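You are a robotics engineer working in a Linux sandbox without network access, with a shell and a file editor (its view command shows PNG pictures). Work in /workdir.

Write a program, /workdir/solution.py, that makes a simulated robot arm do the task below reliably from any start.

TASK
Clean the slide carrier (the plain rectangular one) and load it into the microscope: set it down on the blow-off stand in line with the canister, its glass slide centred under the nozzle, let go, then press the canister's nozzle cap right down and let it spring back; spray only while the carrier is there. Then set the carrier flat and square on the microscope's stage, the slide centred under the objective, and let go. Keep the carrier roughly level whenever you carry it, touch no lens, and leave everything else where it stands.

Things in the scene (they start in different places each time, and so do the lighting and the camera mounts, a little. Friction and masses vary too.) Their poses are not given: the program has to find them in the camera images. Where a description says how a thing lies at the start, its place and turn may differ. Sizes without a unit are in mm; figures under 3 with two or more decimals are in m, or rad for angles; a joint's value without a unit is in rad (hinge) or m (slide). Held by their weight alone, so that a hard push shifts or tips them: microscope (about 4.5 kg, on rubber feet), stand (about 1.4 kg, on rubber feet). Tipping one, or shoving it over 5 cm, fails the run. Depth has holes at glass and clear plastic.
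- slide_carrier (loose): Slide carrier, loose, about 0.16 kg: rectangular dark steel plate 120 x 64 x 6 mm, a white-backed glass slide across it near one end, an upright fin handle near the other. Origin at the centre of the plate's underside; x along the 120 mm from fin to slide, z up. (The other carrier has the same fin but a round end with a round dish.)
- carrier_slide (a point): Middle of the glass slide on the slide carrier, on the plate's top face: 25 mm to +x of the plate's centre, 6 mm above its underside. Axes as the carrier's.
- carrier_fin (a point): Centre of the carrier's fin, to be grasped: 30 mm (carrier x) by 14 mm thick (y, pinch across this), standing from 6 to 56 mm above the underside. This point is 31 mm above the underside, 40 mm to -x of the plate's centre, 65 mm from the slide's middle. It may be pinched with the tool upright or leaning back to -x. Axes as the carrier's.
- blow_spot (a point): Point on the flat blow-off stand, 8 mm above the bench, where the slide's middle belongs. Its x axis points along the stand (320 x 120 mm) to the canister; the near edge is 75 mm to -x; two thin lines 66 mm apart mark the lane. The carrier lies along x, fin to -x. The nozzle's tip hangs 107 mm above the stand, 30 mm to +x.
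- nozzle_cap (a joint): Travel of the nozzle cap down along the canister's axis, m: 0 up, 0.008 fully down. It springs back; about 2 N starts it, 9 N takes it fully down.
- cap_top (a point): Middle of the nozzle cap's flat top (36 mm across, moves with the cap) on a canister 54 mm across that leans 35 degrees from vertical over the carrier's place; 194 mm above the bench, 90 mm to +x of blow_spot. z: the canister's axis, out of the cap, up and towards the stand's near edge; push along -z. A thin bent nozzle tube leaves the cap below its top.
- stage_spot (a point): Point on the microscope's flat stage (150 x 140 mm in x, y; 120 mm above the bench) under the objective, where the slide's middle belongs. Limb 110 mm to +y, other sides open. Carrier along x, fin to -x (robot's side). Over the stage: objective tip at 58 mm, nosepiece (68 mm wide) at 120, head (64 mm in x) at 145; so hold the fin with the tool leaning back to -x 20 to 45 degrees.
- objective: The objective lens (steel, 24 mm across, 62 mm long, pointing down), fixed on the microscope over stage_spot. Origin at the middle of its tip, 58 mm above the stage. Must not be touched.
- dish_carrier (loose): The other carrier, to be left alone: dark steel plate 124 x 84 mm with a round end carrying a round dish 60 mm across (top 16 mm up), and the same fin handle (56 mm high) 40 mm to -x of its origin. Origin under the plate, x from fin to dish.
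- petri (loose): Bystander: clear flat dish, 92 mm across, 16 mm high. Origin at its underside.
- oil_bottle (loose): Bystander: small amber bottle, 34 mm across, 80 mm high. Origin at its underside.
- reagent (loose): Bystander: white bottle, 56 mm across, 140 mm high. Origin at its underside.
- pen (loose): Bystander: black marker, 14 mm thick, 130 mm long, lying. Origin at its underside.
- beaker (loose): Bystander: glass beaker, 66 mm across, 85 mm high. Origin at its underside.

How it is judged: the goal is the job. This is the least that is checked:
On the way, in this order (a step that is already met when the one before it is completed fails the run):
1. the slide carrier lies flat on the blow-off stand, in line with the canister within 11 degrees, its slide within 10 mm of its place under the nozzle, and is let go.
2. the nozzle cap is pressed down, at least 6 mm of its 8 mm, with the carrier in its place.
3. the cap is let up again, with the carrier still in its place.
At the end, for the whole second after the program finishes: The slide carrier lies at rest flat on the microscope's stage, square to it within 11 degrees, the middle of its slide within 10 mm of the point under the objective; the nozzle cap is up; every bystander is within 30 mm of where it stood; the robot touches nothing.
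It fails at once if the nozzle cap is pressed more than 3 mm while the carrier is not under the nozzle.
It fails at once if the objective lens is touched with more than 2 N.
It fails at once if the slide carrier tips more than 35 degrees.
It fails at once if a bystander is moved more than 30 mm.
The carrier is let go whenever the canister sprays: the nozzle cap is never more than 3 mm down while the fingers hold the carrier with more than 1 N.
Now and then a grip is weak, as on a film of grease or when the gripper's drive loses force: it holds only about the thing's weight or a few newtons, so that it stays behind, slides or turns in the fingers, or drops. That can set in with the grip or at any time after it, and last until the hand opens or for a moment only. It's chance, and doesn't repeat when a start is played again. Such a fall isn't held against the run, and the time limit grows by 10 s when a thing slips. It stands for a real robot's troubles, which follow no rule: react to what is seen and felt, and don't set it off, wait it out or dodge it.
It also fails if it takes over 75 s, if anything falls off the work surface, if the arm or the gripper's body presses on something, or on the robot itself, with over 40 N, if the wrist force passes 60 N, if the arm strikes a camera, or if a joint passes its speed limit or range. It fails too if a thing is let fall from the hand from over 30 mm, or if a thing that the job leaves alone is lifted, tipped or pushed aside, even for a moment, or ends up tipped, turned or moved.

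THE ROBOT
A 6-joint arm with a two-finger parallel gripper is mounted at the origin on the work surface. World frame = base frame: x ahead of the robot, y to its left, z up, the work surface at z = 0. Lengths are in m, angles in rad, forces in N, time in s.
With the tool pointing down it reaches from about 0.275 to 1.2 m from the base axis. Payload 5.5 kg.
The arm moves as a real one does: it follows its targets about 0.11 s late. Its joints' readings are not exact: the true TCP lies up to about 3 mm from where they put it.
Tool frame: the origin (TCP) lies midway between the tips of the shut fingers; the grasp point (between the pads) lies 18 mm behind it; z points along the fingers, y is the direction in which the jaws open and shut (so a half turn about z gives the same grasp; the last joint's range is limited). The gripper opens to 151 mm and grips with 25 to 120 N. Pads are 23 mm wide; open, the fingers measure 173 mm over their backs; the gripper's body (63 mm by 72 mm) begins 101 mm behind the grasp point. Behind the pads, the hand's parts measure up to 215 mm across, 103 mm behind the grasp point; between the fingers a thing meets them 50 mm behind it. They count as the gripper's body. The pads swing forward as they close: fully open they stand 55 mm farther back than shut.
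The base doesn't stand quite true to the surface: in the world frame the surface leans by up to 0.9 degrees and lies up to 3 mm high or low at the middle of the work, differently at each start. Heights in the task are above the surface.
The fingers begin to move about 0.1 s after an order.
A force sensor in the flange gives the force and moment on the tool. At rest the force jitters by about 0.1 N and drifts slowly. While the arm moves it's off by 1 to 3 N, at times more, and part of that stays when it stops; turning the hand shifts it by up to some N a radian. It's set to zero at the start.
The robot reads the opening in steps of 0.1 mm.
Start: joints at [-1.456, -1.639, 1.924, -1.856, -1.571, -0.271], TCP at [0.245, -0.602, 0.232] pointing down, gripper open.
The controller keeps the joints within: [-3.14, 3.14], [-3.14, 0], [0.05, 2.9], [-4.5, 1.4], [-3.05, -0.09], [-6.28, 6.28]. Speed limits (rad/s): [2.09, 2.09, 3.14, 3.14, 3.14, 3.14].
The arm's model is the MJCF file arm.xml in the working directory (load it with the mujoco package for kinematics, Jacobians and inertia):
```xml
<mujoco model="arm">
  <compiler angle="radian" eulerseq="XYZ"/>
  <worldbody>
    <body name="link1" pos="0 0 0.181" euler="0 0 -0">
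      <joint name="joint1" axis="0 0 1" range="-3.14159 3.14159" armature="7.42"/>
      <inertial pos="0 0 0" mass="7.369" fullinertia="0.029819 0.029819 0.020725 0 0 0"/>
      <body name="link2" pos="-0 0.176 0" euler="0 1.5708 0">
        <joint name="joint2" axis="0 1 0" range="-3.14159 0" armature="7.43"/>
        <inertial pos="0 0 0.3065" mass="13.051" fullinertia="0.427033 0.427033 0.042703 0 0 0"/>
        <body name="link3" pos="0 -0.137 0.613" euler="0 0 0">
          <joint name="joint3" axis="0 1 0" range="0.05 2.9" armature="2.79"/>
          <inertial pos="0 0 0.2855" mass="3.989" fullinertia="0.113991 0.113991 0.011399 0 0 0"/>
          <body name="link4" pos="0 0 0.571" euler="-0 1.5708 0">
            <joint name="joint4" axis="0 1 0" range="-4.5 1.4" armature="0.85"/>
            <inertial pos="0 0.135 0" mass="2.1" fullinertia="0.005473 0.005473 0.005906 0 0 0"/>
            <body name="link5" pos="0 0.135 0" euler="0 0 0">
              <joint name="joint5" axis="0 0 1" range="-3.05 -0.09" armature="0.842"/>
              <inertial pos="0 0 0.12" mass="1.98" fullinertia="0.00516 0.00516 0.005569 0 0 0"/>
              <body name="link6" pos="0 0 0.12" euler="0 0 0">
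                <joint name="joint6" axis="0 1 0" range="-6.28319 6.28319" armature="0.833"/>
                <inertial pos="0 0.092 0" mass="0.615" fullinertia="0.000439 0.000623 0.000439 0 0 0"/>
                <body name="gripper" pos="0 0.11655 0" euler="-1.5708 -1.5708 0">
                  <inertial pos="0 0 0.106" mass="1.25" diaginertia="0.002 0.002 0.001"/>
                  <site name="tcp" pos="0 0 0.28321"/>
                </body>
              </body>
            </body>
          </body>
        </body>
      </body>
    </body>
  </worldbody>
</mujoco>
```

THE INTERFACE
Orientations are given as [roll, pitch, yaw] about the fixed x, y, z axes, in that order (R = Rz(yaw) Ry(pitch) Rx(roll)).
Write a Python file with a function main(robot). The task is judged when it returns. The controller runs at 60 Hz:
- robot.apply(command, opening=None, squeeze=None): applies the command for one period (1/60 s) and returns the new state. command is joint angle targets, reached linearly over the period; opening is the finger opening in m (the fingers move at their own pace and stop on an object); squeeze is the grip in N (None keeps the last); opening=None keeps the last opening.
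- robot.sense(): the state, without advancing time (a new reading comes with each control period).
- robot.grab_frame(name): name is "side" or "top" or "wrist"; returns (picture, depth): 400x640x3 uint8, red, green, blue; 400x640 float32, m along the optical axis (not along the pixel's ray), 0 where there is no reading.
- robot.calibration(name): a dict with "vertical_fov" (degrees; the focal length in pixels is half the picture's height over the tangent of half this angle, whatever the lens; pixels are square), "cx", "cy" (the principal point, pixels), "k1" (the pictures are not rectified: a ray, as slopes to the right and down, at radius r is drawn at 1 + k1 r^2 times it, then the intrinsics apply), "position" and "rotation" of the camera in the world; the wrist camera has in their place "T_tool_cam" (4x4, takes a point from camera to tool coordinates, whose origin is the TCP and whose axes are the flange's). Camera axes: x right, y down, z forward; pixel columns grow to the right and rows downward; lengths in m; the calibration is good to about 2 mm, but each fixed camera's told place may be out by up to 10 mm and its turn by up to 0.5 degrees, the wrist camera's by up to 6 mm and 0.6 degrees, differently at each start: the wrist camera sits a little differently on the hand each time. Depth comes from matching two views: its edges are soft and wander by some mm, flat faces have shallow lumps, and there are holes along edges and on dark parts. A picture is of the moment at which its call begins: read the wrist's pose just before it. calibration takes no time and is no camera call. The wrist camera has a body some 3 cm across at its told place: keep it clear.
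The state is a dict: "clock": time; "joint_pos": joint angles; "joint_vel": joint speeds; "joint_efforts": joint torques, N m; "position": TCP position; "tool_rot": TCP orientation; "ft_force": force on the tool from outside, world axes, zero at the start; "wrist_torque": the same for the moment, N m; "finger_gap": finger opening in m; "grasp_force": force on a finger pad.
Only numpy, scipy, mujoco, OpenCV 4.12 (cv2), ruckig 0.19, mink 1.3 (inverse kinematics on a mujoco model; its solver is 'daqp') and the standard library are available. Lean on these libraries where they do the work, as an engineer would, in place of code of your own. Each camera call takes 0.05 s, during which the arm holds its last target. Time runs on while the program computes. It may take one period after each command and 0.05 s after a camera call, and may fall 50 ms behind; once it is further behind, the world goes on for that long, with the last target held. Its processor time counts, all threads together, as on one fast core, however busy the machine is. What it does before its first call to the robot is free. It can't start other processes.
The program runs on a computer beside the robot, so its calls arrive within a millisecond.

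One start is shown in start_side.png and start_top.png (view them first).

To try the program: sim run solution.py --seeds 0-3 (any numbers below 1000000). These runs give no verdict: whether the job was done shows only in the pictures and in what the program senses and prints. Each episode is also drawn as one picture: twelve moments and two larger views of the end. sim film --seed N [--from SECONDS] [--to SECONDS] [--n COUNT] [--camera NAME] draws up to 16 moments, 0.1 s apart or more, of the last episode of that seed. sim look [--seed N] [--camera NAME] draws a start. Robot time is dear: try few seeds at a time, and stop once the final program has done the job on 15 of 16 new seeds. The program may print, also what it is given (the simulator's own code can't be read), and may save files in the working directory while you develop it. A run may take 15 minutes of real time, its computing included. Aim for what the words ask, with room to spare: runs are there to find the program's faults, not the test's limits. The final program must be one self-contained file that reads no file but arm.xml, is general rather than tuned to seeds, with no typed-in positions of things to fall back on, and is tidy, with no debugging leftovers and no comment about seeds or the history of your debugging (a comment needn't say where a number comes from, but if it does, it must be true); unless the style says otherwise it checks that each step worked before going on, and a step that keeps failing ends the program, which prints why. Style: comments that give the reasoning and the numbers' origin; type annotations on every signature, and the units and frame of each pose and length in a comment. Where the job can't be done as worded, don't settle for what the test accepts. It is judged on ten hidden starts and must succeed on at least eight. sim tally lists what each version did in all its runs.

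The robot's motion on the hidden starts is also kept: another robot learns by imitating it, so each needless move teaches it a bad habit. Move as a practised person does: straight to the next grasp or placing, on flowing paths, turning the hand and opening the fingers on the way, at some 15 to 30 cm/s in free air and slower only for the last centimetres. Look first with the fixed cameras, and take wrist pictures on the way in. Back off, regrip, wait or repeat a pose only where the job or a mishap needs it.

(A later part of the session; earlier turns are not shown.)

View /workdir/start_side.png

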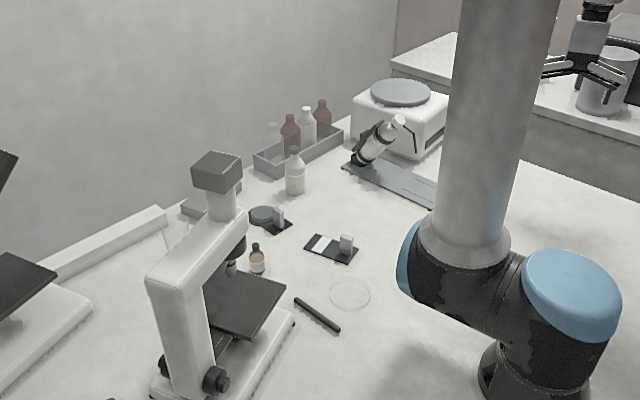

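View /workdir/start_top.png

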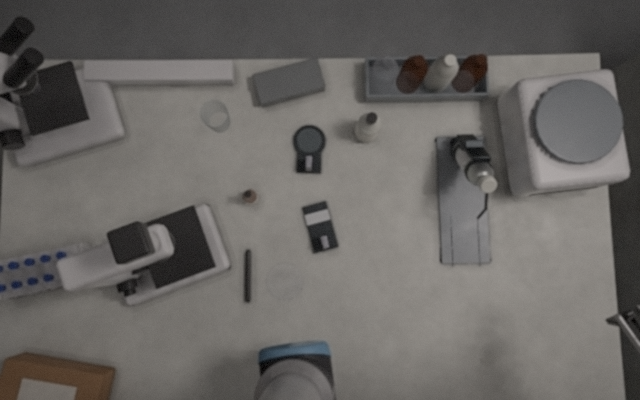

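```bash
cd /workdir; echo '{"0.4333":[[1,0.3,0.0142,9]],"0.4143":[[1,0.1,0.01393,999],[2,0.11,0.01395,999]],"0.4265":[[2,0.3,0.0141,8]]}' > dev/inj.json; dev/go.sh dev/inj.py 108,106,127 "raised|upd.*False|let_go|put_down|INJ|halt"
```

```bash
cd /workdir; sed -n 1,560p solution.py
```

```bash
cd /workdir; sed -n 561,1000p solution.py
```

```text
seed 108: ran (26.89 s, 0.31 s of it while the program computed)
  peaks : {'wrist_N': 15.33, 'joint_speed': 0.54}
    The carrier slipped on its way to the blow-off stand; taking a fresh grip.
    The carrier slipped on its way to the microscope's stage; taking a fresh grip.
    The carrier is cleaned and lies under the objective.
    key 0.4333_0.0294 end 25.5
seed 106: ran (27.81 s, 0.21 s of it while the program computed)
  peaks : {'wrist_N': 15.51, 'joint_speed': 0.39}
    The carrier slipped on its way to the blow-off stand; taking a fresh grip.
    The carrier slipped on its way to the microscope's stage; taking a fresh grip.
    The carrier slipped on its way to the microscope's stage; taking a fresh grip.
    The carrier is cleaned and lies under the objective.
    key 0.4143_0.0539 end 26.4
seed 127: ran (23.77 s, 0.15 s of it while the program computed)
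  peaks : {'wrist_N': 15.45, 'joint_speed': 0.37}
    The carrier slipped on its way to the microscope's stage; taking a fresh grip.
    The carrier is cleaned and lies under the objective.
    key 0.4265_0.0155 end 22.5
3 run
== 0.4333_0.0294
 5.99 INJECT
 6.11 carry raised Slip()
 6.31 halt_and_see -> None held [-64.6, 0.1, 36.8, 0.1, 19.9]  
 6.31 put_down ->  held [-64.6, 0.1, 36.8, 0.1, 19.9]  
 6.59   upd carrier False [509.0, -143.7, 79.0, -1.1, 0.0] [(0.1, 0.1), (0.0, 0.0)] False
 6.59 let_go -> None held [-64.6, 0.1, 36.8, 0.1, 19.9] err [-128.2, -396.5, -123.8, -16.6, 0.3] 
10.69 let_go -> None held [-65.1, 0.3, 36.2, 0.1, 20.1] err [-0.1, -0.7, -0.0, 0.0, -0.1] 
16.86 carry raised Slip()
17.29 halt_and_see ->  held [-63.5, -0.2, 41.6, 0.5, 37.6]  
18.12 halt_and_see ->  held [-64.5, -0.1, 39.3, 0.4, 39.7]  
19.74 put_down ->  held [-64.5, -0.1, 39.3, 0.4, 39.7]  
19.96 let_go -> None held [-64.5, -0.1, 39.3, 0.4, 39.7] err [-190.7, -439.2, -125.0, -7.1, -0.3] 
24.52 let_go -> None held [-65.0, 0.2, 37.1, 0.3, 29.6] err [0.3, 0.0, -0.1, 0.2, 0.5] 
== 0.4143_0.0539
 4.86 INJECT
 4.97 carry raised Slip()
 5.41 halt_and_see ->  held [-61.2, 0.0, 40.7, -0.1, 29.7]  
 6.22 halt_and_see ->  held [-60.4, -0.0, 42.6, -0.1, 36.4]  
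 8.68 put_down ->  held [-60.4, -0.0, 42.6, -0.1, 36.4]  
 8.88 let_go -> None held [-60.4, -0.0, 42.6, -0.1, 36.4] err [5.9, 8.2, 0.7, -0.3, 0.1] 
10.97 let_go -> None held [-65.2, -0.3, 36.7, 0.2, 20.0] err [0.0, -0.4, 0.7, -0.2, -0.0] 
18.23 INJECT
18.34 carry raised Slip()
18.76 halt_and_see ->  held [-62.6, -0.0, 43.0, -0.1, 38.9]  
19.68 halt_and_see ->  held [-57.2, 0.2, 47.1, -0.2, 39.4]  
21.84 put_down ->  held [-57.2, 0.2, 47.1, -0.2, 39.4]  
22.04 let_go -> None held [-57.2, 0.2, 47.1, -0.2, 39.4] err [7.7, 0.1, -1.0, -0.3, -0.0] 
23.27   upd carrier False [656.6, 212.6, 135.7, 11.1, 0.3] [(1.0, 0.07)] False
23.44 set_down raised Slip()
23.82 halt_and_see ->  held [-60.0, -0.3, 42.6, -0.0, 30.9]  
25.23 put_down ->  held [-60.0, -0.3, 42.6, -0.0, 30.9]  
25.44 let_go -> None held [-60.0, -0.3, 42.6, -0.0, 30.9] err [0.5, 0.2, -1.0, 0.1, -0.3] 
== 0.4265_0.0155
 6.88 let_go -> None held [-64.3, 0.3, 36.4, 0.4, 20.3] err [-0.4, 0.1, 0.2, -0.1, -0.4] 
13.67 INJECT
13.78 carry raised Slip()
14.22   upd carrier False [523.3, 22.7, 113.6, 14.4, 0.0] [(0.1, 0.1)] False
14.22 halt_and_see ->  held [-76.7, 0.5, 60.1, -0.4, 46.6]  
15.23 halt_and_see ->  held [-76.4, 0.1, 60.4, -0.3, 46.3]  
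17.47 put_down ->  held [-76.4, 0.1, 60.4, -0.3, 46.3]  
17.70 let_go -> None held [-76.4, 0.1, 60.4, -0.3, 46.3] err [-76.7, -218.5, -120.7, -9.0, -0.5] 
21.50 let_go -> None held [-65.5, -0.3, 36.6, 0.4, 30.2] err [-0.5, 0.1, -0.2, 0.1, -0.0]
```

```text
"""Blow off the slide carrier and load it into the microscope.

The top camera finds everything to within 2 cm or so. The wrist camera, recalibrated on the
fingertips, refines each target on the way in and watches the carrier in the hand. Contacts (setting
down, pressing the cap) are ended by force.

Units are m, rad, s and N throughout. Frames (4x4 matrices, "child in parent"):
  world    the robot's base frame.
  carrier  origin on the plate's underside, below the slide's middle; x from fin to slide, z up.
  stand    origin at blow_spot; x towards the canister, z up.
  stage    origin at stage_spot; y towards the limb, z up.
  hand     origin at the grasp point; z back along the fingers, y across the jaws, x to the camera.
The carrier is in its place when its frame coincides with the stand's or the stage's.
A hand pose is [x, y, z, yaw, lean] in the world; lean tips the hand back, away from its own +x.
"""
import copy
from collections import deque
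from dataclasses import dataclass, replace
from functools import partial
from typing import Any, Callable

import cv2
import mink
import mujoco
import numpy as np
from numpy.lib.stride_tricks import sliding_window_view
from scipy.spatial.transform import Rotation

Array = np.ndarray
cv2.setNumThreads(1)  # the time of all threads is charged, so more of them gain nothing

# Geometry from the task's description, m.
GRASP_BEHIND_TCP = 0.018
PLATE_TOP = 0.006                     # carrier frame
PLATE_X = (-0.085, 0.035)             # carrier frame
PLATE_HALF_WIDTH = 0.032
STAND_X = (-0.075, 0.245)             # stand frame
STAND_HALF_WIDTH = 0.060
FIN_X = -0.065                        # carrier frame
FIN_THICKNESS = 0.014
STAND_HEIGHT = 0.008                  # above the bench
STAGE_HEIGHT = 0.120                  # above the bench
CAP_TOP = np.array([0.090, 0.0, 0.186])   # stand frame
CAP_LEAN = np.radians(35)
CAP_TRAVEL = 0.008
# Measured in the depth pictures, m above the bench: the top of the microscope's head, and of the
# camera box that stands on the head, over the objective.
HEAD_HEIGHT = 0.314
BOX_HEIGHT = 0.415
# The same two as blocks in the stage frame, each a centre and half sizes, m.
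MICROSCOPE_TOP = np.array([[(0, 0.06, 0.170), (0.032, 0.100, 0.025)],
                           [(0, 0.00, 0.245), (0.031, 0.031, 0.050)]])


class Failure(Exception):
    """A step keeps failing; the message says why."""


class Slip(Exception):
    """The grip has gone weak, or the carrier has moved in it."""


# ---------------------------------------------------------------------------------------- frames

def frame(position: Any, yaw: float = 0.0, lean: float = 0.0) -> Array:
    """4x4 frame at position (m), turned by yaw about z, then leant back about its own y (rad)."""
    cy, sy, cl, sl = np.cos(yaw), np.sin(yaw), np.cos(lean), np.sin(lean)
    pose = np.eye(4)
    pose[:3, :3] = [[cy * cl, -sy, -cy * sl], [sy * cl, cy, -sy * sl], [sl, 0.0, cl]]
    pose[:3, 3] = position
    return pose


def rpy_frame(position: Array, rpy: Array) -> Array:
    """4x4 frame from the interface's position (m) and roll, pitch, yaw (rad)."""
    pose = frame(position)
    pose[:3, :3] = Rotation.from_euler("xyz", rpy).as_matrix()
    return pose


def to_parent(pose: Array, points: Any) -> Array:
    """Points (m) given in the frame `pose`, expressed in its parent."""
    return np.asarray(points) @ pose[:3, :3].T + pose[:3, 3]


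def to_local(pose: Array, points: Any) -> Array:
    """Points (m) given in the parent of the frame `pose`, expressed in that frame."""
    return (np.asarray(points) - pose[:3, 3]) @ pose[:3, :3]


def yaw_of(pose: Array) -> float:
    """Heading (rad) of a frame; taken from its y axis, which leaning leaves alone."""
    return float(np.arctan2(-pose[0, 1], pose[1, 1]))


def lean_of(pose: Array) -> float:
    """How far (rad) a frame leans back, its x axis rising."""
    return float(np.arctan2(pose[2, 0], pose[2, 2]))


TCP_IN_HAND = rpy_frame(np.array([0.0, 0.0, -GRASP_BEHIND_TCP]), np.array([np.pi, 0.0, 0.0]))
HAND_IN_TCP = np.linalg.inv(TCP_IN_HAND)


# ---------------------------------------------------------------------------------------- shapes

@dataclass
class Shape:
    """What a camera can see of a thing, in the thing's own frame (m)."""
    points: Array       # samples along its visible edges
    along: Array        # unit tangent at each
    bright: Array       # unit vector at each, across the edge towards the brighter side
    thickness: Array    # of the dark plate below each; its side hides the top edge when in view
    face: Array         # samples of one flat top face that gives depth readings
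    by_depth: bool = False   # look for its edges in the depth, not in the picture


def make_shape(edges: list[tuple], face: Array, spacing: float) -> Shape:
    """Sample edges (start, end, bright side, thickness) every `spacing` m, leaving out corners."""
    rows = []
    for start, end, bright, thickness in edges:
        start, span = np.array(start), np.subtract(end, start)
        length = np.linalg.norm(span)
        count = max(3, round(length / spacing))
        rows += [np.r_[start + span * (i + 1) / (count + 1), span / length, bright, thickness]
                 for i in range(count)]
    table = np.array(rows)
    return Shape(table[:, :3], table[:, 3:6], table[:, 6:9], table[:, 9], face)


def rectangle(x: tuple[float, float], half_width: float, z: float, thickness: float,
              outward: int = 1) -> list[tuple]:
    """Edges of a level rectangle (m); outward is 1 if it is dark on light, -1 if light on dark."""
    w = half_width
    return [((x[0], -w, z), (x[0], w, z), (-outward, 0, 0), thickness),
            ((x[1], -w, z), (x[1], w, z), (outward, 0, 0), thickness),
            ((x[0], -w, z), (x[1], -w, z), (0, -outward, 0), thickness),
            ((x[0], w, z), (x[1], w, z), (0, outward, 0), thickness)]


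def grid(xs: Any, ys: Any, z: float) -> Array:
    """Points (m) at every pair of xs and ys, at height z."""
    return np.array([(x, y, z) for x in xs for y in ys]).reshape(-1, 3)


def pad_edges(side: int) -> list[tuple]:
    """Outline of one fully open finger's tip against the bench, hand frame (m); side is 1 or -1."""
    # Pads are 23 mm wide, 151 mm apart and 55 mm farther back than when shut. Their drawn outline
    # fits best 2 mm farther back still, as measured against where the fingertips meet the cap.
    x, y, z = 0.0115, side * 0.0754, 0.057 - GRASP_BEHIND_TCP
    return [((-x, y, z), (x, y, z), (0, 0, -1), 0.0),
            ((-x, y, z), (-x, y, z + 0.016), (-1, 0, 0), 0.0),
            ((x, y, z), (x, y + side * 0.009, z), (1, 0, 0), 0.0)]


# The slide's size (26 x 60 mm) and the thicknesses of stand and stage are fitted to wrist pictures.
SLIDE_EDGES = rectangle((-0.013, 0.013), 0.030, PLATE_TOP + 0.001, 0.0, outward=-1)
PLATE_FACE = grid((-0.040, -0.033, -0.026, -0.019, 0.019, 0.024, 0.029),
                  np.linspace(-0.024, 0.024, 7), PLATE_TOP)
SLIDE = make_shape(SLIDE_EDGES, PLATE_FACE, 0.0025)
CARRIER = make_shape(SLIDE_EDGES + rectangle(PLATE_X, PLATE_HALF_WIDTH, PLATE_TOP, PLATE_TOP),
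                     PLATE_FACE, 0.006)
# The faces of stand and stage are sampled beside the lane, where no carrier covers them.
STAND = make_shape(rectangle(STAND_X, STAND_HALF_WIDTH, 0.0, 0.004),
                   grid(np.linspace(-0.06, 0.10, 12), (-0.051, -0.043, 0.043, 0.051), 0.0), 0.005)
STAGE = make_shape(rectangle((-0.075, 0.075), 0.070, 0.0, 0.007),
                   grid(np.linspace(-0.06, 0.06, 10), (-0.058, -0.044, 0.044, 0.058), 0.0), 0.005)
# What the wrist camera looks for, in order. The white slide shows on any background, unlike the
# dark plate. Depth comes first for the stand, which looks like its own shadow, and for the stage,
# which glare can make as bright as the microscope's foot below it.
CARRIER_CUES = (SLIDE, replace(CARRIER, by_depth=True))
STAND_CUES = (replace(STAND, by_depth=True), STAND)
STAGE_CUES = (replace(STAGE, by_depth=True), STAGE)
OPEN_PADS = make_shape(pad_edges(1) + pad_edges(-1), np.empty((0, 3)), 0.0015)


# ---------------------------------------------------------------------------------------- vision

PIXELS = np.dstack(np.meshgrid(np.arange(640), np.arange(400))).astype(np.float32)
IN_FRONT = 0.021   # m: a reading this much nearer than an edge, past any doubt in its height, hides it


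class Lens:
    """A camera's intrinsics, with its radial distortion."""

    def __init__(self, calibration: dict) -> None:
        self.focal = 200 / np.tan(np.radians(calibration["vertical_fov"]) / 2)   # pixels
        self.centre = np.array([calibration["cx"], calibration["cy"]])           # pixels
        self.k1 = calibration["k1"]
        self.all_rays = self.rays(PIXELS).astype(np.float32)

    def project(self, points: Array) -> Array:
        """Pixels (column, row) of points in the camera's frame (m)."""
        slopes = points[..., :2] / np.maximum(points[..., 2:], 1e-3)
        # The polynomial folds back far outside the picture, so it is cut off there.
        radius2 = np.minimum((slopes ** 2).sum(-1, keepdims=True), 1.5)
        return slopes * (1 + self.k1 * radius2) * self.focal + self.centre

    def rays(self, pixels: Array) -> Array:
        """Rays through pixels, in the camera's frame, scaled to unit depth."""
        slopes = drawn = (pixels - self.centre) / self.focal
        for _ in range(4):
            slopes = drawn / (1 + self.k1 * (slopes ** 2).sum(-1, keepdims=True))
        return np.concatenate([slopes, np.ones_like(slopes[..., :1])], axis=-1)


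def in_picture(pixels: Array, border: float) -> Array:
    """Which pixels lie at least `border` pixels inside the picture."""
    return np.all((pixels >= border) & (pixels <= np.array([639, 399]) - border), axis=-1)


def sample(image: Array, pixels: Array) -> Array:
    """The image's values at the nearest pixels, clamped to the picture."""
    index = np.clip(np.round(pixels), 0, [639, 399]).astype(int)
    return image[index[..., 1], index[..., 0]]


class View:
    """One picture with its depth; `camera` is the camera's frame in the world."""

    def __init__(self, shot: tuple[Array, Array], lens: Lens, camera: Array) -> None:
        self.lens, self.camera, self.depth = lens, camera, shot[1]
        grey = cv2.cvtColor(shot[0], cv2.COLOR_RGB2GRAY).astype(np.float32)
        self.grey = cv2.GaussianBlur(grey, (0, 0), 0.8)
        # Nearest reading within 4 pixels, which covers the soft, holed rim of whatever is in front.
        self.nearest = cv2.erode(np.where(self.depth > 0, self.depth, np.float32(9)),
                                 np.ones((9, 9), np.uint8))

    def project(self, points: Array) -> Array:
        """Pixels of world points (m)."""
        return self.lens.project(to_local(self.camera, points))

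    def lift(self, pixels: Array) -> tuple[Array, Array]:
        """World points (m) read at pixels, and which of them have a reading."""
        depth = sample(self.depth, pixels)
        points = to_parent(self.camera, sample(self.lens.all_rays, pixels) * depth[..., None])
        return points, (depth > 0) & in_picture(pixels, 0)

    def height_over(self, plane: Array, depth: Array) -> Array:
        """A depth image (m) turned into heights (m) above the xy plane of the world frame `plane`."""
        climb = cv2.transform(self.lens.all_rays, (plane[:3, 2] @ self.camera[:3, :3])[None])
        return depth * climb + np.float32(to_local(plane, self.camera[:3, 3])[2])

    def relief(self, plane: Array, keep: float = 0.0) -> "View":
        """The same view drawn from depth, which shadows and glare don't touch: darker is higher
        above the xy plane of the world frame `plane`, glass is white. `keep` mixes the picture in."""
        depth = cv2.medianBlur(self.depth, 5)
        height = self.height_over(plane, depth)
        # 5 grey levels a mm make the stand's 8 mm step as strong as a clear edge in the picture.
        drawn = np.where(depth > 0, 110 - 5000 * np.clip(height, -0.025, 0.020), 235)
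        other = copy.copy(self)
        other.grey = cv2.GaussianBlur(drawn, (0, 0), 0.8) + np.float32(keep) * self.grey
        return other

    def on_plane(self, pixels: Array, plane: Array) -> Array:
        """World points (m) where the pixels' rays meet the xy plane of the frame `plane`."""
        rays = self.lens.rays(pixels) @ self.camera[:3, :3].T
        reach = (plane[:3, 3] - self.camera[:3, 3]) @ plane[:3, 2] / (rays @ plane[:3, 2])
        return self.camera[:3, 3] + rays * reach[..., None]

    def outline(self, shape: Shape, pose: Array) -> tuple[Array, Array, Array]:
        """A posed shape's edge points (own frame, m), their pixels and bright-side normals."""
        points = shape.points.copy()
        side_in_view = ((to_local(pose, self.camera[:3, 3]) - points) * shape.bright).sum(1) > 0
        points[:, 2] -= shape.thickness * side_in_view
        pixels, ahead, beside = self.project(to_parent(
            pose, [points, points + 1e-3 * shape.along, points + 1e-3 * shape.bright]))
        normals = (ahead - pixels)[:, ::-1] * [1, -1]
        normals *= np.sign(((beside - pixels) * normals).sum(1, keepdims=True))
        return points, pixels, normals / (np.linalg.norm(normals, axis=1, keepdims=True) + 1e-9)

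    def search(self, shape: Shape, guesses: list[Array], reach: float) -> Array:
        """The guess (world frame) that best matches the picture's edges, once shifted in its own
        plane by up to `reach` m. Works at half resolution."""
        small = np.log(cv2.pyrDown(self.grey) + 8)   # log: contrast, whatever the lighting
        slope = np.array([cv2.Sobel(small, -1, 1, 0), cv2.Sobel(small, -1, 0, 1)]) / 8
        slope /= np.sqrt((slope ** 2).sum(0) + 0.08 ** 2)   # strong edges all count alike
        # The hand, and what it carries, must not lend their edges to what lies below.
        slope *= self.height_over(guesses[0], self.nearest)[::2, ::2] < shape.points[:, 2].max() + IN_FRONT
        distance = to_local(self.camera, guesses[0][:3, 3])[2]
        span = int(np.clip(reach * self.lens.focal / distance / 2, 2, 160))
        windows = sliding_window_view(np.pad(slope, ((0, 0), (span, span), (span, span))),
                                      (2 * span + 1,) * 2, axis=(1, 2))
        best_score, best = 0.0, guesses[0]
        for guess in guesses:
            _, pixels, normals = self.outline(shape, guess)
            inside = in_picture(pixels, 2)
            if not inside.any():
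                continue
            column, row = np.round(pixels[inside] / 2).astype(int).T
            scores = np.einsum("nk,knij->ij", normals[inside].astype(np.float32), windows[:, row, column])
            if scores.max() > best_score:
                shift = 2 * (np.array(np.unravel_index(scores.argmax(), scores.shape)) - span)
                best_score, best = scores.max(), guess.copy()
                best[:3, 3] = self.on_plane(self.project(guess[:3, 3]) + shift[::-1], guess)
< truncated lines 296-298 >
...le(self, shape: Shape, pose: Array) -> Array:
        """The world frame slid along its line of sight to the height at which its face is read."""
        read, valid = self.lift(self.project(to_parent(pose, shape.face)))
        heights = (to_local(pose, read)[:, 2] - shape.face[:, 2])[valid]
        heights = heights[np.abs(heights) < 0.025]
        if len(heights) < 5:
            return pose
        settled = pose @ frame((0, 0, np.median(heights)))
        settled[:3, 3] = self.on_plane(self.project(pose[:3, 3]), settled)
        return settled

    def edge_offsets(self, pixels: Array, normals: Array, reach: int) -> tuple[Array, Array]:
        """Distance (pixels) along each normal to the sharpest dark-to-bright step within reach,
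        and whether there is one."""
        steps = np.arange(-reach - 2, reach + 3)
        where = (pixels[:, None] + steps[:, None] * normals[:, None]).astype(np.float32)
        profile = cv2.remap(self.grey, where, None, cv2.INTER_LINEAR)
        rise = profile[:, 2:] - profile[:, :-2]
        rows, peak = np.arange(len(pixels)), rise[:, 1:-1].argmax(1) + 1
        before, top, after = (rise[rows, peak + k] for k in (-1, 0, 1))
        between = 0.5 * (before - after) / np.minimum(before - 2 * top + after, -1e-6)
        found = (top > 3 + 0.06 * profile[rows, peak + 1]) & (top >= before) & (top >= after)
        return steps[peak + 1] + np.clip(between, -0.5, 0.5), found

    def fit(self, shape: Shape, start: Array, prior: Array, sigma: Array) -> "Fit":
        """Refine a shape's world frame from `start` by robust Gauss-Newton on edges and depth.
        `prior` is what was believed before, good to `sigma` (own x, y, z in m, then rad)."""
        pose = start.copy()
        for reach in (6, 4, 3, 3):   # pixels
            points, pixels, normals = self.outline(shape, pose)
            world = to_parent(pose, points)
            distance = to_local(self.camera, world)[:, 2]
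            visible = in_picture(pixels, 8) & (sample(self.nearest, pixels) > distance - IN_FRONT)
            offsets, found = self.edge_offsets(pixels, normals, reach)
            # Pixels moved along the normal per m of the point's motion along each own axis.
            gain = np.stack([((self.project(world + 1e-4 * axis) - pixels) * normals).sum(1) / 1e-4
                             for axis in pose[:3, :3].T], axis=1)
            # Neighbouring samples err together, so each counts as good to 1.5 pixels only.
            edge_weight = (visible & found) / (1 + (offsets / (0.4 * reach)) ** 2) ** 2 / 1.5 ** 2

            read, valid = self.lift(self.project(to_parent(pose, shape.face)))
            heights = to_local(pose, read)[:, 2] - shape.face[:, 2]
            up = np.tile([0.0, 0.0, 1.0], (len(heights), 1))
            # Depth lumps grow with distance: a sample counts as good to 0.6 % of it.
            noise = 0.006 * distance.mean()
            face_weight = valid / (1 + (heights / (noise * reach)) ** 2) ** 2 / noise ** 2

            pull = np.r_[to_local(pose, prior[:3, 3]),
                         Rotation.from_matrix(pose[:3, :3].T @ prior[:3, :3]).as_rotvec()]
            jacobian = np.vstack([np.c_[gain, np.cross(points, gain)],
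                                  np.c_[up, np.cross(shape.face, up)], np.eye(6)])
            weighted = jacobian.T * np.r_[edge_weight, face_weight, sigma ** -2.0]
            covariance = np.linalg.inv(weighted @ jacobian)
            step = covariance @ weighted @ np.r_[offsets, heights, pull]
            pose = pose @ rpy_frame(step[:3], step[3:])
        matched = int((visible & found & (np.abs(offsets) < 2)).sum())
        open_face = np.abs(heights[valid & (heights < 0.04)])   # anything higher is just in the way
        return Fit(pose, np.sqrt(np.diag(covariance)), matched / max(int(visible.sum()), 1),
                   matched / len(points), len(open_face) < 5 or (open_face < 0.004).mean() > 0.4)


@dataclass
class Fit:
    """A shape's fitted frame and how far to trust it."""
    pose: Array        # in the world
    sigma: Array       # own x, y, z (m), then turns about them (rad)
    agreement: float   # share of its visible edge samples that lie on an edge in the picture
    coverage: float    # the same as a share of all its edge samples
    solid: bool        # the depth finds its face where the fit puts it

    @property
    def good(self) -> bool:
        """Whether to believe it; much of a thing may be hidden or out of the picture."""
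        return self.solid and self.agreement > 0.55 and self.coverage > 0.2


def turned(pose: Array, angles: Any) -> list[Array]:
    """Copies of a frame, turned about its own z by each angle (rad)."""
    return [pose @ frame((0, 0, 0), angle) for angle in angles]


# Doubts about a frame: own x, y, z (m), then turns about them (rad).
ROUGH = np.array([0.012, 0.012, 0.008, 0.01, 0.01, 0.04])     # top camera: 10 mm, 0.5 deg at 1.3 m
ALIGNED = np.array([0.006, 0.006, 0.005, 0.01, 0.01, 0.03])   # the same, less its common shift
FINE = np.array([0.002, 0.002, 0.002, 0.005, 0.005, 0.01])    # wrist camera: the arm's own error
HANDLED = np.array([0.004, 0.003, 0.004, 0.01, 0.02, 0.02])   # just gripped or just let go
LOOSE = np.array([0.005, 0.005, 0.015, 0.10, 0.15, 0.06])     # after a slip: it may well be tilted


@dataclass
class Thing:
    """The running estimate of a thing's frame."""
    pose: Array                 # in the world
    sigma: Array                # own x, y, z (m), then turns about them (rad)
    cues: tuple[Shape, ...]

    @property
    def pinned(self) -> bool:
        """Whether the wrist camera has fixed it in all three directions."""
        return bool(self.sigma[:3].max() < 0.003)

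    def update(self, view: View) -> bool:
        """Refine the estimate from a wrist picture; False if the thing isn't made out in it."""
        for shape in self.cues:
            drawn = view.relief(self.pose) if shape.by_depth else view
            if self.refine(drawn, shape):
                # Short edges can be missed until the long ones have set heading and height right.
                if not self.pinned:
                    self.refine(drawn, shape)
                return True
        return False

    def refine(self, view: View, shape: Shape) -> bool:
        """Search within three times the doubt, then fit; a good fit replaces the estimate."""
        guesses = turned(self.pose, self.sigma[5] * np.array([0, -1.2, 1.2]))
        start = view.search(shape, guesses, 3 * self.sigma[:2].max())
        fit = view.fit(shape, view.settle(shape, start), self.pose, self.sigma)
        # A wide search offers more chances of a wrong match, so it has to agree better.
        if not fit.good or (fit.agreement < 0.7 and not self.pinned):
            return False
        self.pose, self.sigma = fit.pose, np.maximum(fit.sigma, FINE)
        return True


@dataclass
class Place(Thing):
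    """A surface that the carrier is to be set down on."""
    name: str
    height: float               # above the bench, m
    gate: tuple[float, float]   # own frame, m: at this y to either side, be no farther in than this x
    room_ahead: float           # how much farther along x than usual the hand may go, m


def find_slide(view: View, guesses: list[list[Array]], reach: float) -> Thing | None:
    """Search widely for the carrier: within `reach` m of each group of world frames. Its slide is
    the only thing that is both a white strip and a hole of that shape in the depth."""
    drawn = view.relief(guesses[0][0], keep=1.0)
    fits = []
    for group in guesses:
        start = view.settle(SLIDE, drawn.search(SLIDE, group, reach))
        fit = view.fit(SLIDE, start, start, LOOSE)
        fit = view.fit(SLIDE, fit.pose, start, LOOSE)
        glass = ~view.lift(view.project(to_parent(fit.pose, grid([-0.008], np.arange(-5, 6) * 0.005,
                                                                 PLATE_TOP))))[1]
        if fit.good and fit.agreement > 0.75 and glass.mean() > 0.5:
            fits.append(fit)
    if not fits:
        return None
    return Thing(max(fits, key=lambda fit: fit.coverage).pose, HANDLED, CARRIER_CUES)


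def wrist_mount(view: View) -> Array:
    """The wrist camera's true frame in the hand's, from a view of the fully open fingers whose
    `camera` is the told frame in the hand's. The told one is out by up to 6 mm."""
    start = view.search(OPEN_PADS, [frame((0, 0, z)) for z in np.arange(-5, 6) * 0.002], 0.011)
    fit = view.fit(OPEN_PADS, start, np.eye(4), np.array([0.005] * 3 + [0.001, 0.001, 0.02]))
    if not fit.good:
        raise Failure("the wrist camera does not show the open fingers")
    return np.linalg.inv(fit.pose) @ view.camera


def blobs(mask: Array, least: int) -> list[Array]:
    """Masks of the connected regions of at least `least` pixels."""
    count, labels, stats, _ = cv2.connectedComponentsWithStats(mask.astype(np.uint8))
    return [labels == k for k in range(1, count) if stats[k, cv2.CC_STAT_AREA] >= least]


class Survey:
    """The bench as the top camera sees it."""

    def __init__(self, view: View) -> None:
        self.view = view
        self.points, self.valid = view.lift(PIXELS)                 # world, m
        self.bench = self.fit_bench()                               # world frame, z up from it
        self.heights = np.where(self.valid, to_local(self.bench, self.points)[..., 2], -1.0)

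    def fit_bench(self) -> Array:
        """World frame whose xy plane is the bench's surface."""
        points = self.points[::4, ::4][self.valid[::4, ::4]]
        terms, error = np.c_[points[:, :2], np.ones(len(points))], points[:, 2]
        for band in (0.025, 0.010, 0.005, 0.004):   # m, tightening onto the largest plane
            near = np.abs(error) < band
            plane = np.linalg.lstsq(terms[near], points[near, 2], rcond=None)[0]
            error = points[:, 2] - terms @ plane
        return rpy_frame(np.array([0, 0, plane[2]]), np.array([plane[1], -plane[0], 0]))

    def lying(self, xy: Array, height: float, yaw: float) -> Array:
        """World frame of a thing at xy (m), `height` (m) above the bench and level with it."""
        return self.bench @ frame((xy[0], xy[1], height), yaw)

    @staticmethod
    def best(name: str, view: View, shape: Shape, starts: list[Array]) -> Array:
        """The start (world frame) that fits the shape best, refined."""
        fits = [view.fit(shape, start, start, ROUGH * [1, 1, 0.2, 0.1, 0.1, 2])
                for start in starts]
        fits = [fit for fit in fits if fit.coverage > 0.35]   # over 0.5 if right, under 0.3 if not
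        if not fits:
            raise Failure(f"the top camera does not show the {name}")
        return max(fits, key=lambda fit: fit.coverage).pose

    def find_stage(self) -> Array:
        """The stage's world frame: it lies under the camera box, whence the head runs to the limb."""
        head = self.points[np.abs(self.heights - HEAD_HEIGHT) < 0.010][:, :2]
        view, starts = self.view.relief(self.bench @ frame((0, 0, STAGE_HEIGHT)), keep=1.0), []
        for box in blobs(np.abs(self.heights - BOX_HEIGHT) < 0.012, 200):
            centre = self.points[box][:, :2].mean(0)
            arm = head[np.abs(np.linalg.norm(head - centre, axis=1) - 0.12) < 0.05] - centre
            if len(arm) > 200:
                guess = self.lying(centre, STAGE_HEIGHT, np.arctan2(-arm[:, 0].mean(), arm[:, 1].mean()))
                starts.append(view.search(STAGE, turned(guess, np.arange(-4, 5) * 0.04), 0.02))
        return self.best("microscope", view, STAGE, starts)

    def find_stand(self) -> Array:
        """The stand's world frame: its canister is some 0.2 m tall and leans down the lane."""
        view, starts = self.view.relief(self.bench, keep=1.0), []
        for blob in blobs(self.heights > 0.06, 300):
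            xy, heights = self.points[blob][:, :2], self.heights[blob]
            top = np.percentile(heights, 99)
            if abs(top - 0.2) < 0.025:
                cap = np.median(xy[heights > top - 0.015], axis=0)
                axis = np.median(xy[heights < top - 0.05], axis=0) - cap
                axis /= np.linalg.norm(axis)
                guess = self.lying(cap - CAP_TOP[0] * axis, STAND_HEIGHT, np.arctan2(axis[1], axis[0]))
                starts.append(view.search(STAND, turned(guess, np.arange(-12, 13) * 0.03), 0.05))
        return self.best("blow-off stand", view, STAND, starts)

    def find_carrier(self) -> Array:
        """The carrier's world frame: its slide is one of the holes in the depth."""
        starts = []
        for centre, sides, angle, _ in self.holes():
            if 0.04 < max(sides) < 0.09 and 0.012 < min(sides) < 0.045:
                guess = self.lying(centre, 0.0, angle + (np.pi / 2 if sides[0] > sides[1] else 0))
                angles = np.add.outer([0, np.pi], np.arange(-2, 3) * 0.07).ravel()
                starts.append(self.view.search(CARRIER, turned(guess, angles), 0.015))
        return self.best("slide carrier", self.view, CARRIER, starts)

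    def holes(self) -> list[tuple[Array, tuple[float, float], float, Array]]:
        """Patches of glass on the bench: the centre (world xy, m), sides (m) and heading (rad) of
        the rectangle around each, and its points (world, m)."""
        holes = []
        for blob in blobs(cv2.morphologyEx((~self.valid).astype(np.uint8), cv2.MORPH_OPEN,
                                           np.ones((4, 4), np.uint8)), 60):
            points = self.view.on_plane(PIXELS[blob], self.bench)
            centre, sides, angle = cv2.minAreaRect(points[:, :2].astype(np.float32))
            holes.append((np.array(centre), sides, np.radians(angle), points))
        return holes

    def obstacles(self, carrier: Array, stand: Array, stage: Array) -> Array:
        """What a carried thing must clear: rows of world x, y and height above the bench (m).
        The arguments are the world frames that this survey found."""
        # 6 mm is clear of the depth's lumps, yet catches the thin pen, which reads too low.
        raised = cv2.medianBlur(self.heights.astype(np.float32), 3) > 0.006
        found = [np.c_[self.points[raised][:, :2], self.heights[raised]]]
        for _, sides, _, points in self.holes():
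            # Glass gives no depth. A filled round hole is a dish, 16 mm high; any other could be
            # the 85 mm beaker, whose floor shows through it.
            area = len(points) * (self.view.camera[2, 3] / self.view.lens.focal) ** 2
            dish = min(sides) > 0.05 and area > 0.88 * np.pi / 4 * max(sides) ** 2
            if min(sides) > 0.02:
                found.append(np.c_[points[:, :2], np.full(len(points), 0.016 if dish else 0.085)])
        rows = np.vstack(found)[::2]
        # The routes go round the canister and under the microscope's head, so neither counts here.
        at_stage = within(to_local(stage, rows), (-0.11, 0.11), 0.12)
```

```text
        rows[at_stage, 2] = np.minimum(rows[at_stage, 2], STAGE_HEIGHT)
        rows[within(to_local(stand, rows), STAND_X, STAND_HALF_WIDTH, 0.008), 2] = STAND_HEIGHT
        plate = to_parent(stand, grid(np.linspace(*STAND_X, 33), np.linspace(-0.06, 0.06, 13), 0.0))
        rows = np.vstack([rows, plate * [1, 1, 0] + [0, 0, STAND_HEIGHT]])
        # The robot shows too: its base, and its hand, which is above anything on the route.
        robot = (np.hypot(rows[:, 0], rows[:, 1]) < 0.27) | (rows[:, 2] > 0.16)
        return rows[~robot & ~within(to_local(carrier, rows), PLATE_X, PLATE_HALF_WIDTH, 0.008)]


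def within(points: Array, x: tuple[float, float], half_width: float, margin: float = 0.0) -> Array:
    """Which points lie over a rectangle centred on their frame's x axis, grown by a margin (m)."""
    return ((points[:, 0] > x[0] - margin) & (points[:, 0] < x[1] + margin)
            & (np.abs(points[:, 1]) < half_width + margin))


# ---------------------------------------------------------------------------------------- motion

MODEL = mujoco.MjModel.from_xml_path("arm.xml")
PERIOD = 1 / 60       # s
JOINT_SPEED = 0.6 * np.array([2.09, 2.09, 3.14, 3.14, 3.14, 3.14])   # rad/s, 60 % of the limits
TURN_SPEED = 0.9      # rad/s
FAST, CARRY, NEAR = 0.28, 0.24, 0.10   # m/s: empty in free air, loaded, the last centimetres
TOUCH = 0.012         # m/s into contact: the arm's 0.11 s lag then adds little over 1 mm
FORCE_LIMIT = 45.0    # N: well over pressing the cap plus the sensor's drift, under the 60 N allowed
SMOOTHING = 30        # periods over which speed and direction change


def hand_frame(pose: Array) -> Array:
    """World frame of a hand pose."""
    return frame(pose[:3], pose[3], pose[4])


def hand_pose(hand: Array) -> Array:
    """Hand pose of a world frame, dropping its slight roll."""
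    return np.r_[hand[:3, 3], yaw_of(hand), lean_of(hand)]


class Arm:
    """Smooth motion along a route that may change under way.

    A lead point runs along the route's straight legs. The joint targets are a sliding average of
    its joint angles, which rounds every corner and every change of speed, and never overshoots.
    """

    def __init__(self, robot: Any) -> None:
        self.robot = robot
        self.state = robot.sense()
        self.model = mink.Configuration(MODEL, self.state["joint_pos"])
        self.task = mink.FrameTask("tcp", "site", position_cost=1.0, orientation_cost=0.5)
        self.limits = [mink.ConfigurationLimit(MODEL)]
        self.weights = np.hanning(SMOOTHING + 2)[1:-1] / np.hanning(SMOOTHING + 2).sum()
        self.forces: deque[Array] = deque([self.state["ft_force"]], maxlen=10)   # world axes, N
        self.opening: float | None = None   # m
        self.squeeze: float | None = None   # N
        # Each leg: a function giving its goal (a hand pose) from the latest estimates, and its speed.
        self.route: deque[tuple[Callable[[], Array], float]] = deque()
        self.lead = hand_pose(self.hand)
        self.trail = deque([self.model.q] * SMOOTHING, maxlen=SMOOTHING)

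    @property
    def hand(self) -> Array:
        """The hand's measured frame in the world."""
        return rpy_frame(self.state["position"], self.state["tool_rot"]) @ HAND_IN_TCP

    @property
    def resting(self) -> bool:
        """Whether the route is done and the joints have all but stopped (rad, rad/s)."""
        return bool(not self.route and np.abs(self.trail[-1] - self.trail[2]).max() < 1e-4
                    and np.abs(self.state["joint_vel"]).max() < 0.008)

    def distance(self, pose: Array) -> float:
        """From the measured grasp point to a hand pose's, m."""
        return float(np.linalg.norm(self.hand[:3, 3] - pose[:3]))

    def force(self, periods: int) -> Array:
        """Force on the hand (world axes, N), averaged over the last periods."""
        return np.mean(list(self.forces)[-periods:], axis=0)

    def add(self, goal: Callable[[], Array] | Array, speed: float) -> None:
        """Append a leg to a hand pose, or to wherever a function puts it, at `speed` m/s."""
        self.route.append((goal if callable(goal) else lambda: goal, speed))

    def stop(self) -> None:
        """Hold the measured position at once; for slow moves that have met something."""
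        self.route.clear()
        self.lead = hand_pose(self.hand)
        self.model.update(self.state["joint_pos"])
        self.trail.extend([self.model.q] * SMOOTHING)

    def brake(self) -> None:
        """Drop the route and slow to a halt within a few centimetres, still on it."""
        self.route.clear()
        # The targets are at the trail's middle; forgetting what lies well beyond avoids overshoot.
        for age in range(1, 12):
            self.trail[-age] = self.trail[-12]
        self.model.update(self.trail[-1])
        tcp = self.model.get_transform_frame_to_world("tcp", "site").as_matrix()
        self.lead = hand_pose(tcp @ HAND_IN_TCP)

    def solve(self, pose: Array) -> Array:
        """Joint angles for a hand pose near the last one solved."""
        self.task.set_target(mink.SE3.from_matrix(hand_frame(pose) @ TCP_IN_HAND))
        for _ in range(6):
            velocity = mink.solve_ik(self.model, [self.task], 1.0, "daqp", 1e-7, limits=self.limits)
            self.model.integrate_inplace(velocity, 1.0)
            if np.abs(self.task.compute_error(self.model)).max() < 1e-4:
                return self.model.q
        raise Failure(f"the hand pose {np.round(pose, 3)} is out of reach")

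    def wrist_points(self, poses: Array) -> Array:
        """World points (m) along the middle of the wrist's housings, for a series of hand poses
        that starts near the lead point. Nothing moves."""
        points = []
        for pose in poses:
            self.solve(pose)
            joints = np.array([self.model.data.body(name).xpos
                               for name in ("link4", "link5", "link6", "gripper")])
            points.append(np.linspace(joints[:-1], joints[1:], 5).reshape(-1, 3))
        self.model.update(self.trail[-1])
        return np.vstack(points)

    def advance(self) -> Array:
        """Move the lead point on by one period and return the smoothed joint targets."""
        joints = self.trail[-1]
        left = PERIOD
        while self.route and left > 1e-6:
            goal, speed = self.route[0]
            gap = goal() - self.lead
            needs = max(np.linalg.norm(gap[:3]) / speed, np.abs(gap[3:]).max() / TURN_SPEED, 1e-9)
            share, takes = min(left / needs, 1.0), min(left, needs)
            change = self.solve(self.lead + share * gap) - joints
            # Close to the base the joints must turn fast for little travel: slow down there.
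            takes = max(takes, np.abs(change / JOINT_SPEED).max())
            part = min(left / takes, 1.0)
            self.lead, joints, left = self.lead + part * share * gap, joints + part * change, left - takes
            if part * share > 1 - 1e-9:
                self.route.popleft()
        self.trail.append(joints)
        return self.weights @ np.array(self.trail)

    def send(self, joints: Array) -> None:
        """Command joint angles (rad) and the fingers for one period."""
        self.state = self.robot.apply(joints, self.opening, self.squeeze)
        self.forces.append(self.state["ft_force"])
        if np.linalg.norm(self.force(2)) > FORCE_LIMIT:
            self.robot.apply(self.state["joint_pos"])
            raise Failure("the hand has run into something")

    def run(self, until: Callable[[], Any], limit: float = 10.0) -> bool:
        """Follow the route until a condition holds (True) or `limit` s have passed (False)."""
        deadline = self.state["clock"] + limit
        while not until():
            if self.state["clock"] >= deadline:
                return False
            self.send(self.advance())
        return True

    def snap(self) -> tuple[tuple[Array, Array], Array]:
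        """A wrist picture taken on the move, and the hand's world frame at that moment."""
        # The call holds one target for four periods; the middle of the four disturbs least.
        self.send(np.mean([self.advance() for _ in range(4)], axis=0))
        self.state = self.robot.sense()
        return self.robot.grab_frame("wrist"), self.hand


# ---------------------------------------------------------------------------------------- routes

WRIST_BEHIND_GRASP = 0.382   # m along the hand, from arm.xml: 0.11655 + 0.28321 - 0.018
# Distances of the wrist from the base axis, m. At 0.174 (the offsets in arm.xml) the arm is
# singular and folds onto its own shoulder. The first two leave the wrist some 30 mm off the
# shoulder, with the hand at the bench and at the stage's height; the last is the bare minimum.
WRIST_RADIUS, HIGH_WRIST_RADIUS, LEAST_WRIST_RADIUS = 0.265, 0.235, 0.205
WRIST_THICKNESS = 0.055      # m from the middle of its housings to their skin
CLEARANCE = 0.022            # m under and beside the carrier; leaves 29 mm below the objective


def wrist_radius(pose: Array) -> float:
    """Distance (m) of the wrist from the base axis at a hand pose."""
    return float(np.hypot(*to_parent(hand_frame(pose), (0, 0, WRIST_BEHIND_GRASP))[:2]))


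def bowed_out(track: Array, lean: float, least: Array | float) -> Array:
    """Rows of the carrier's world x, y (m) and yaw (rad), moved away from the base as far as needed
    to keep the wrist of a hand leaning by `lean` (rad) at least `least` m from its axis."""
    heading = np.c_[np.cos(track[:, 2]), np.sin(track[:, 2])]
    wrist = track[:, :2] - (WRIST_BEHIND_GRASP * np.sin(lean) - FIN_X) * heading
    stretch = np.maximum(least / np.linalg.norm(wrist, axis=1) - 1, 0)
    return np.c_[track[:, :2] + wrist * stretch[:, None], track[:, 2]]


def ground_track(start: Array, target: Place) -> Array:
    """Rows of the carrier's world x, y (m) and yaw (rad), some 15 mm apart, from the world frame
    `start` to the target: straight, unless that would pass beyond the target's gate."""
    corners = [start[:2, 3], target.pose[:2, 3]]
    (x, y, _), (gate_x, gate_y) = to_local(target.pose, start[:3, 3]), target.gate
    if abs(y) > gate_y and x / abs(y) > gate_x / gate_y:
        corners.insert(1, to_parent(target.pose, (gate_x, np.sign(y) * gate_y, 0))[:2])
    run = np.r_[0, np.cumsum(np.linalg.norm(np.diff(corners, axis=0), axis=1))]
    steps = np.linspace(0, run[-1], 2 + int(run[-1] / 0.015))
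    # The turn is done 40 mm before the end, so that the carrier comes in square.
    yaws = np.interp(steps, [0, max(run[-1] - 0.04, run[-1] / 2)],
                     [yaw_of(start), yaw_of(target.pose)])
    return np.column_stack([np.interp(steps, run, axis) for axis in np.transpose(corners)] + [yaws])


def tallest(obstacles: Array, row: Array, margin: float) -> float:
    """Height above the bench (m) of the tallest obstacle within `margin` m of a carrier whose
    world x, y (m) and yaw (rad) are `row`."""
    local = to_local(frame((row[0], row[1], 0), row[2]), obstacles)
    heights = obstacles[within(local, PLATE_X, PLATE_HALF_WIDTH, margin), 2]
    return float(np.sort(heights)[-3]) if len(heights) > 2 else 0.0   # two strays don't count


def arch(heights: Array) -> Array:
    """The lowest profile without a dip that stays above evenly spaced heights (m)."""
    profile, here = heights.copy(), 0
    while here < len(heights) - 1:
        steps = 1 + np.argmax((heights[here + 1:] - heights[here]) / np.arange(1, len(heights) - here))
        profile[here:here + steps + 1] = np.linspace(heights[here], heights[here + steps], steps + 1)
        here += steps
    return profile


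# ------------------------------------------------------------------------------------------- job

GRIP_HEIGHT = 0.036    # m up the fin: the leaning fingertips' low corner stays 8 mm off the plate
GRIP_FORCE = 50.0      # N
OPENING = 0.042        # m: 14 mm to spare on each side of the fin
OVER_FIN = 0.075       # m above the grip, where the fingertips clear the fin's top by over 30 mm
OVER_THINGS = 0.045    # m for the grasp point, which leaves the fingertips 24 mm
# Leans in order of preference. Leaning lets the wrist camera see ahead, but takes room behind.
BENCH_LEANS = np.radians([20, 15, 10, 5, 0])
# The wrist camera's body stays 38 mm (30 degrees) to 14 mm (24) in front of the microscope's box.
STAGE_LEANS = np.radians(np.arange(30, 23.9, -0.5))
PLACE_TOLERANCE = (0.005, np.radians(5))   # m and rad: under half of what the task allows
TRIES = 4


class Job:
    """The task, step by step."""

    def __init__(self, robot: Any) -> None:
        top, wrist = robot.calibration("top"), robot.calibration("wrist")
        top_lens, self.lens = Lens(top), Lens(wrist)
        survey = Survey(View(robot.grab_frame("top"), top_lens,
                             rpy_frame(top["position"], top["rotation"])))
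        self.carrier = Thing(survey.find_carrier(), ROUGH, CARRIER_CUES)
        # The gates keep hand and plate 30 mm or more from the canister, and the wrist camera in
        # front of the microscope's head, which also leaves it little room ahead.
        self.stand = Place(survey.find_stand(), ROUGH, STAND_CUES, "blow-off stand", STAND_HEIGHT,
                           gate=(0.035, 0.085), room_ahead=0.045)
        self.stage = Place(survey.find_stage(), ROUGH, STAGE_CUES, "microscope's stage", STAGE_HEIGHT,
                           gate=(-0.005, 0.075), room_ahead=0.004)
        self.obstacles = survey.obstacles(self.carrier.pose, self.stand.pose, self.stage.pose)
        self.bench = survey.bench                                   # world frame
        self.mount = wrist_mount(View(robot.grab_frame("wrist"), self.lens,
                                      TCP_IN_HAND @ wrist["T_tool_cam"]))   # camera in the hand
        self.arm = Arm(robot)
        # The carrier's frame in the hand's: as last seen, and as it was when the fingers closed.
        self.held = self.gripped = np.eye(4)

    # ---- seeing and reckoning

    def look(self) -> View:
        """A wrist view, taken without stopping."""
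        shot, hand = self.arm.snap()
        return View(shot, self.lens, hand @ self.mount)

    def in_view(self, points: Array) -> bool:
        """Whether world points (m) fall well inside the wrist camera's picture now."""
        return bool(in_picture(self.lens.project(to_local(self.arm.hand @ self.mount, points)), 20).all())

    def over_bench(self, row: Array, height: float) -> Array:
        """Level world frame at world x, y (m) and yaw (rad), `height` m above the bench."""
        below = to_local(self.bench, (row[0], row[1], 0.0))[2]
        return frame((row[0], row[1], height - below), row[2])

    def skyline(self, start: Array, end: Array) -> float:
        """World z (m) of the tallest obstacle on the way between two hand poses."""
        rows = np.linspace(start, end, 2 + int(np.linalg.norm((end - start)[:2]) / 0.04))[:, [0, 1, 3]]
        rows[:, :2] -= FIN_X * np.c_[np.cos(rows[:, 2]), np.sin(rows[:, 2])]
        return max(self.over_bench(row, tallest(self.obstacles, row, CLEARANCE))[2, 3] for row in rows)

    def at_fin(self, lean: float, above: float = 0.0) -> Array:
        """Hand pose that grips the fin, or stands `above` m higher. It leans by at least `lean`
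        (rad) both now and once a carrier that lies tilted has been brought level."""
        carrier = self.carrier.pose
        return np.r_[to_parent(carrier, (FIN_X, 0, GRIP_HEIGHT)) + [0, 0, above],
                     yaw_of(carrier), lean + max(lean_of(carrier), 0.0)]

    def holding_at(self, carrier: Array, above: float = 0.0) -> Array:
        """Hand pose that puts the held carrier at a world frame, or `above` m higher."""
        pose = hand_pose(carrier @ np.linalg.inv(self.held))
        pose[:3] += carrier[:3, 3] + [0, 0, above] - to_parent(hand_frame(pose), self.held[:3, 3])
        return pose

    def stage_lean(self) -> float:
        """The lean (rad) for gripping a carrier bound for the stage: the most that the arm, folded
        up near its base, has room for. High up on the stage it always has room."""
        on_stage = to_local(self.bench, self.carrier.pose[:3, 3])[2] > STAGE_HEIGHT / 2
        return float(next((lean for lean in STAGE_LEANS
                           if on_stage or wrist_radius(self.at_fin(lean)) > WRIST_RADIUS), STAGE_LEANS[-1]))

    def lies_on(self, target: Place) -> bool:
        """Whether the carrier was last seen flat, square and centred on the target."""
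        error = np.linalg.inv(target.pose) @ self.carrier.pose
        return bool(np.linalg.norm(error[:3, 3]) < PLACE_TOLERANCE[0]
                    and Rotation.from_matrix(error[:3, :3]).magnitude() < PLACE_TOLERANCE[1])

    # ---- fetching the carrier

    def way_out(self, lean: float) -> tuple[Array, Array]:
        """Hand poses from the start to the carrier: past the stand's near end, and over the fin."""
        lead, over = self.arm.lead, self.at_fin(lean, OVER_FIN)
        start, end = to_local(self.stand.pose, [lead[:3], over[:3]])
        # Until 75 mm past the lane, stay 50 mm short of the blow spot and so 80 mm from the nozzle.
        share = min((0.075 - start[1]) / (end[1] - start[1]), 0.9)
        passing = np.minimum(start + share * (end - start), [-0.05, np.inf, np.inf])
        via = np.r_[to_parent(self.stand.pose, passing), (lead + share * (over - lead))[3:]]
        over[2] = max(over[2], self.skyline(via, over) + OVER_THINGS)
        via[2] = max(via[2], over[2], self.skyline(lead, via) + OVER_THINGS)
        return via, over

    def bench_lean(self) -> float:
        """The lean (rad) for the first grip. A carrier that lies beyond the microscope needs a more
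        upright hand, or the wrist would sweep the microscope's top."""
        rooms = []
        for lean in BENCH_LEANS:
            via, over = self.way_out(lean)
            poses = np.vstack([np.linspace(self.arm.lead, via, 5), np.linspace(via, over, 6)])
            poses = np.vstack([poses, poses[::-1][:4] - [0, 0, OVER_FIN, 0, 0]])   # and back, low
            points = to_local(self.stage.pose, self.arm.wrist_points(poses))
            outside = np.abs(points[:, None] - MICROSCOPE_TOP[:, 0]) - MICROSCOPE_TOP[:, 1]
            rooms.append(np.linalg.norm(np.maximum(outside, 0), axis=2).min() - WRIST_THICKNESS)
            if rooms[-1] > 0.035:   # m
                return float(lean)
        if max(rooms) < 0:
            raise Failure("the microscope leaves the wrist no room to reach the carrier")
        return float(BENCH_LEANS[np.argmax(rooms)])

    def set_out(self, lean: float) -> None:
        """Head for a point over the fin with a lean (rad), measuring stand and carrier on the way."""
        arm, stand = self.arm, self.stand
        arm.opening = OPENING
        via, over = self.way_out(lean)
        above = over[2] - self.at_fin(lean)[2]
        arm.add(via, FAST)
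        arm.add(partial(self.at_fin, lean, above), FAST)

        # The stand's near edge shows now; with the carrier over it, the hand hides most of it.
        arm.run(lambda: to_local(stand.pose, arm.hand[:3, 3])[1] > -0.10)
        stand.update(self.look())

        surveyed = self.carrier.pose
        nose = to_parent(surveyed, grid((-0.013, PLATE_X[1]), (-0.032, 0.032), PLATE_TOP))
        arm.run(lambda: arm.resting or (arm.distance(over) < 0.12 and self.in_view(nose)))
        if not self.carrier.update(self.look()):
            arm.run(lambda: arm.resting)
            self.find_carrier()
        # The top camera's error is much the same all over the bench.
        shift = frame(self.carrier.pose[:3, 3] - surveyed[:3, 3])
        self.obstacles[:, :2] += shift[:2, 3]
        self.bench = shift @ self.bench
        for place in (self.stand, self.stage):
            if place.sigma is ROUGH:
                place.pose, place.sigma = shift @ place.pose, ALIGNED

    def find_carrier(self) -> None:
        """Search the bench and the stage below the hand for a carrier that isn't where expected."""
        arm = self.arm
        row = np.r_[self.carrier.pose[:2, 3], yaw_of(self.carrier.pose)]
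        # Up to 75 degrees either way; the slide alone would not tell a half turn.
        guesses = [turned(self.over_bench(row, height), angles) for height in (0.004, STAGE_HEIGHT)
                   for angles in np.split(np.arange(-10, 11) * 0.13, 3)]
        for _ in range(TRIES):
            view = self.look()
            if self.carrier.update(view):
                return
            if found := find_slide(view, guesses, 0.11):
                self.carrier = found
                return
            # From farther back, the hand and the microscope's head hide less.
            back = hand_pose(hand_frame(arm.lead) @ frame((0, 0, 0.045)))
            arm.add(back if wrist_radius(back) > HIGH_WRIST_RADIUS else arm.lead + [0, 0, 0.045, 0, 0],
                    FAST)
            arm.run(lambda: arm.resting)
        raise Failure("the wrist camera does not show the carrier")

    def go_back(self, lean: float) -> None:
        """Route the open hand to the fin again, from wherever a mishap has left it."""
        arm, grip = self.arm, self.at_fin(lean)
        _, aside, _ = to_local(self.carrier.pose, arm.hand[:3, 3])
        if arm.distance(grip) < 0.06 and abs(aside) < 0.007 and abs(grip[3] - arm.lead[3]) < 0.15:
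            return   # the fin is still in line with the open jaws
        height = max(arm.lead[2], grip[2] + OVER_FIN, self.skyline(arm.lead, grip) + OVER_THINGS)
        for pose in (arm.lead, grip):
            arm.add(np.r_[pose[:2], height, pose[3:]], FAST)

    def grip(self, lean: float) -> None:
        """Come down on the fin and close on it, leaning by `lean` (rad)."""
        arm = self.arm
        if wrist_radius(self.at_fin(lean)) < LEAST_WRIST_RADIUS:
            raise Failure("the carrier lies too near the robot's base")
        if arm.route or arm.distance(self.at_fin(lean)) > 0.06:
            # Straight down: coming along the leaning hand would take the wrist nearer the base.
            for above, speed in ((0.06, FAST), (0.03, 0.18), (0.0, NEAR)):   # m, m/s
                arm.add(partial(self.at_fin, lean, above), speed)
            arm.run(lambda: arm.distance(self.at_fin(lean)) < 0.085)
            self.carrier.update(self.look())
        pose = self.at_fin(lean)
        arm.add(pose, NEAR)
        # The fingers start 0.1 s after the order, by when the last 3 mm are made up.
        arm.run(lambda: arm.distance(pose) < 0.003 and abs(lean_of(arm.hand) - pose[4]) < 0.01)
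        arm.opening, arm.squeeze = 0.0, GRIP_FORCE
        arm.run(lambda: arm.state["grasp_force"] > 0.8 * GRIP_FORCE, 0.8)
        self.held = self.gripped = np.linalg.inv(arm.hand) @ self.carrier.pose
        if not self.has_fin():
            raise Slip

    # ---- carrying

    def has_fin(self) -> bool:
        """Whether the fingers' gap is the fin's; the pads give by up to 4 mm."""
        return bool(-0.007 < self.arm.state["finger_gap"] - FIN_THICKNESS < 0.004)

    def firm(self) -> bool:
        """Whether the grip feels sound; it then reads within some 10 % of the force ordered."""
        return self.has_fin() and self.arm.state["grasp_force"] > 0.7 * GRIP_FORCE

    def move_holding(self, until: Callable[[], Any]) -> None:
        """Follow the route until a condition holds or it ends, feeling the grip all the while."""
        self.arm.run(lambda: until() or self.arm.resting or not self.firm())
        if not self.firm():
            raise Slip

    def see_held(self, view: View) -> None:
        """Measure the carrier's frame in the hand; if it is hidden, the last measure stands."""
        hand = view.camera @ np.linalg.inv(self.mount)
        seen = Thing(hand @ self.held, HANDLED, (SLIDE,))
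        if not seen.update(view):
```

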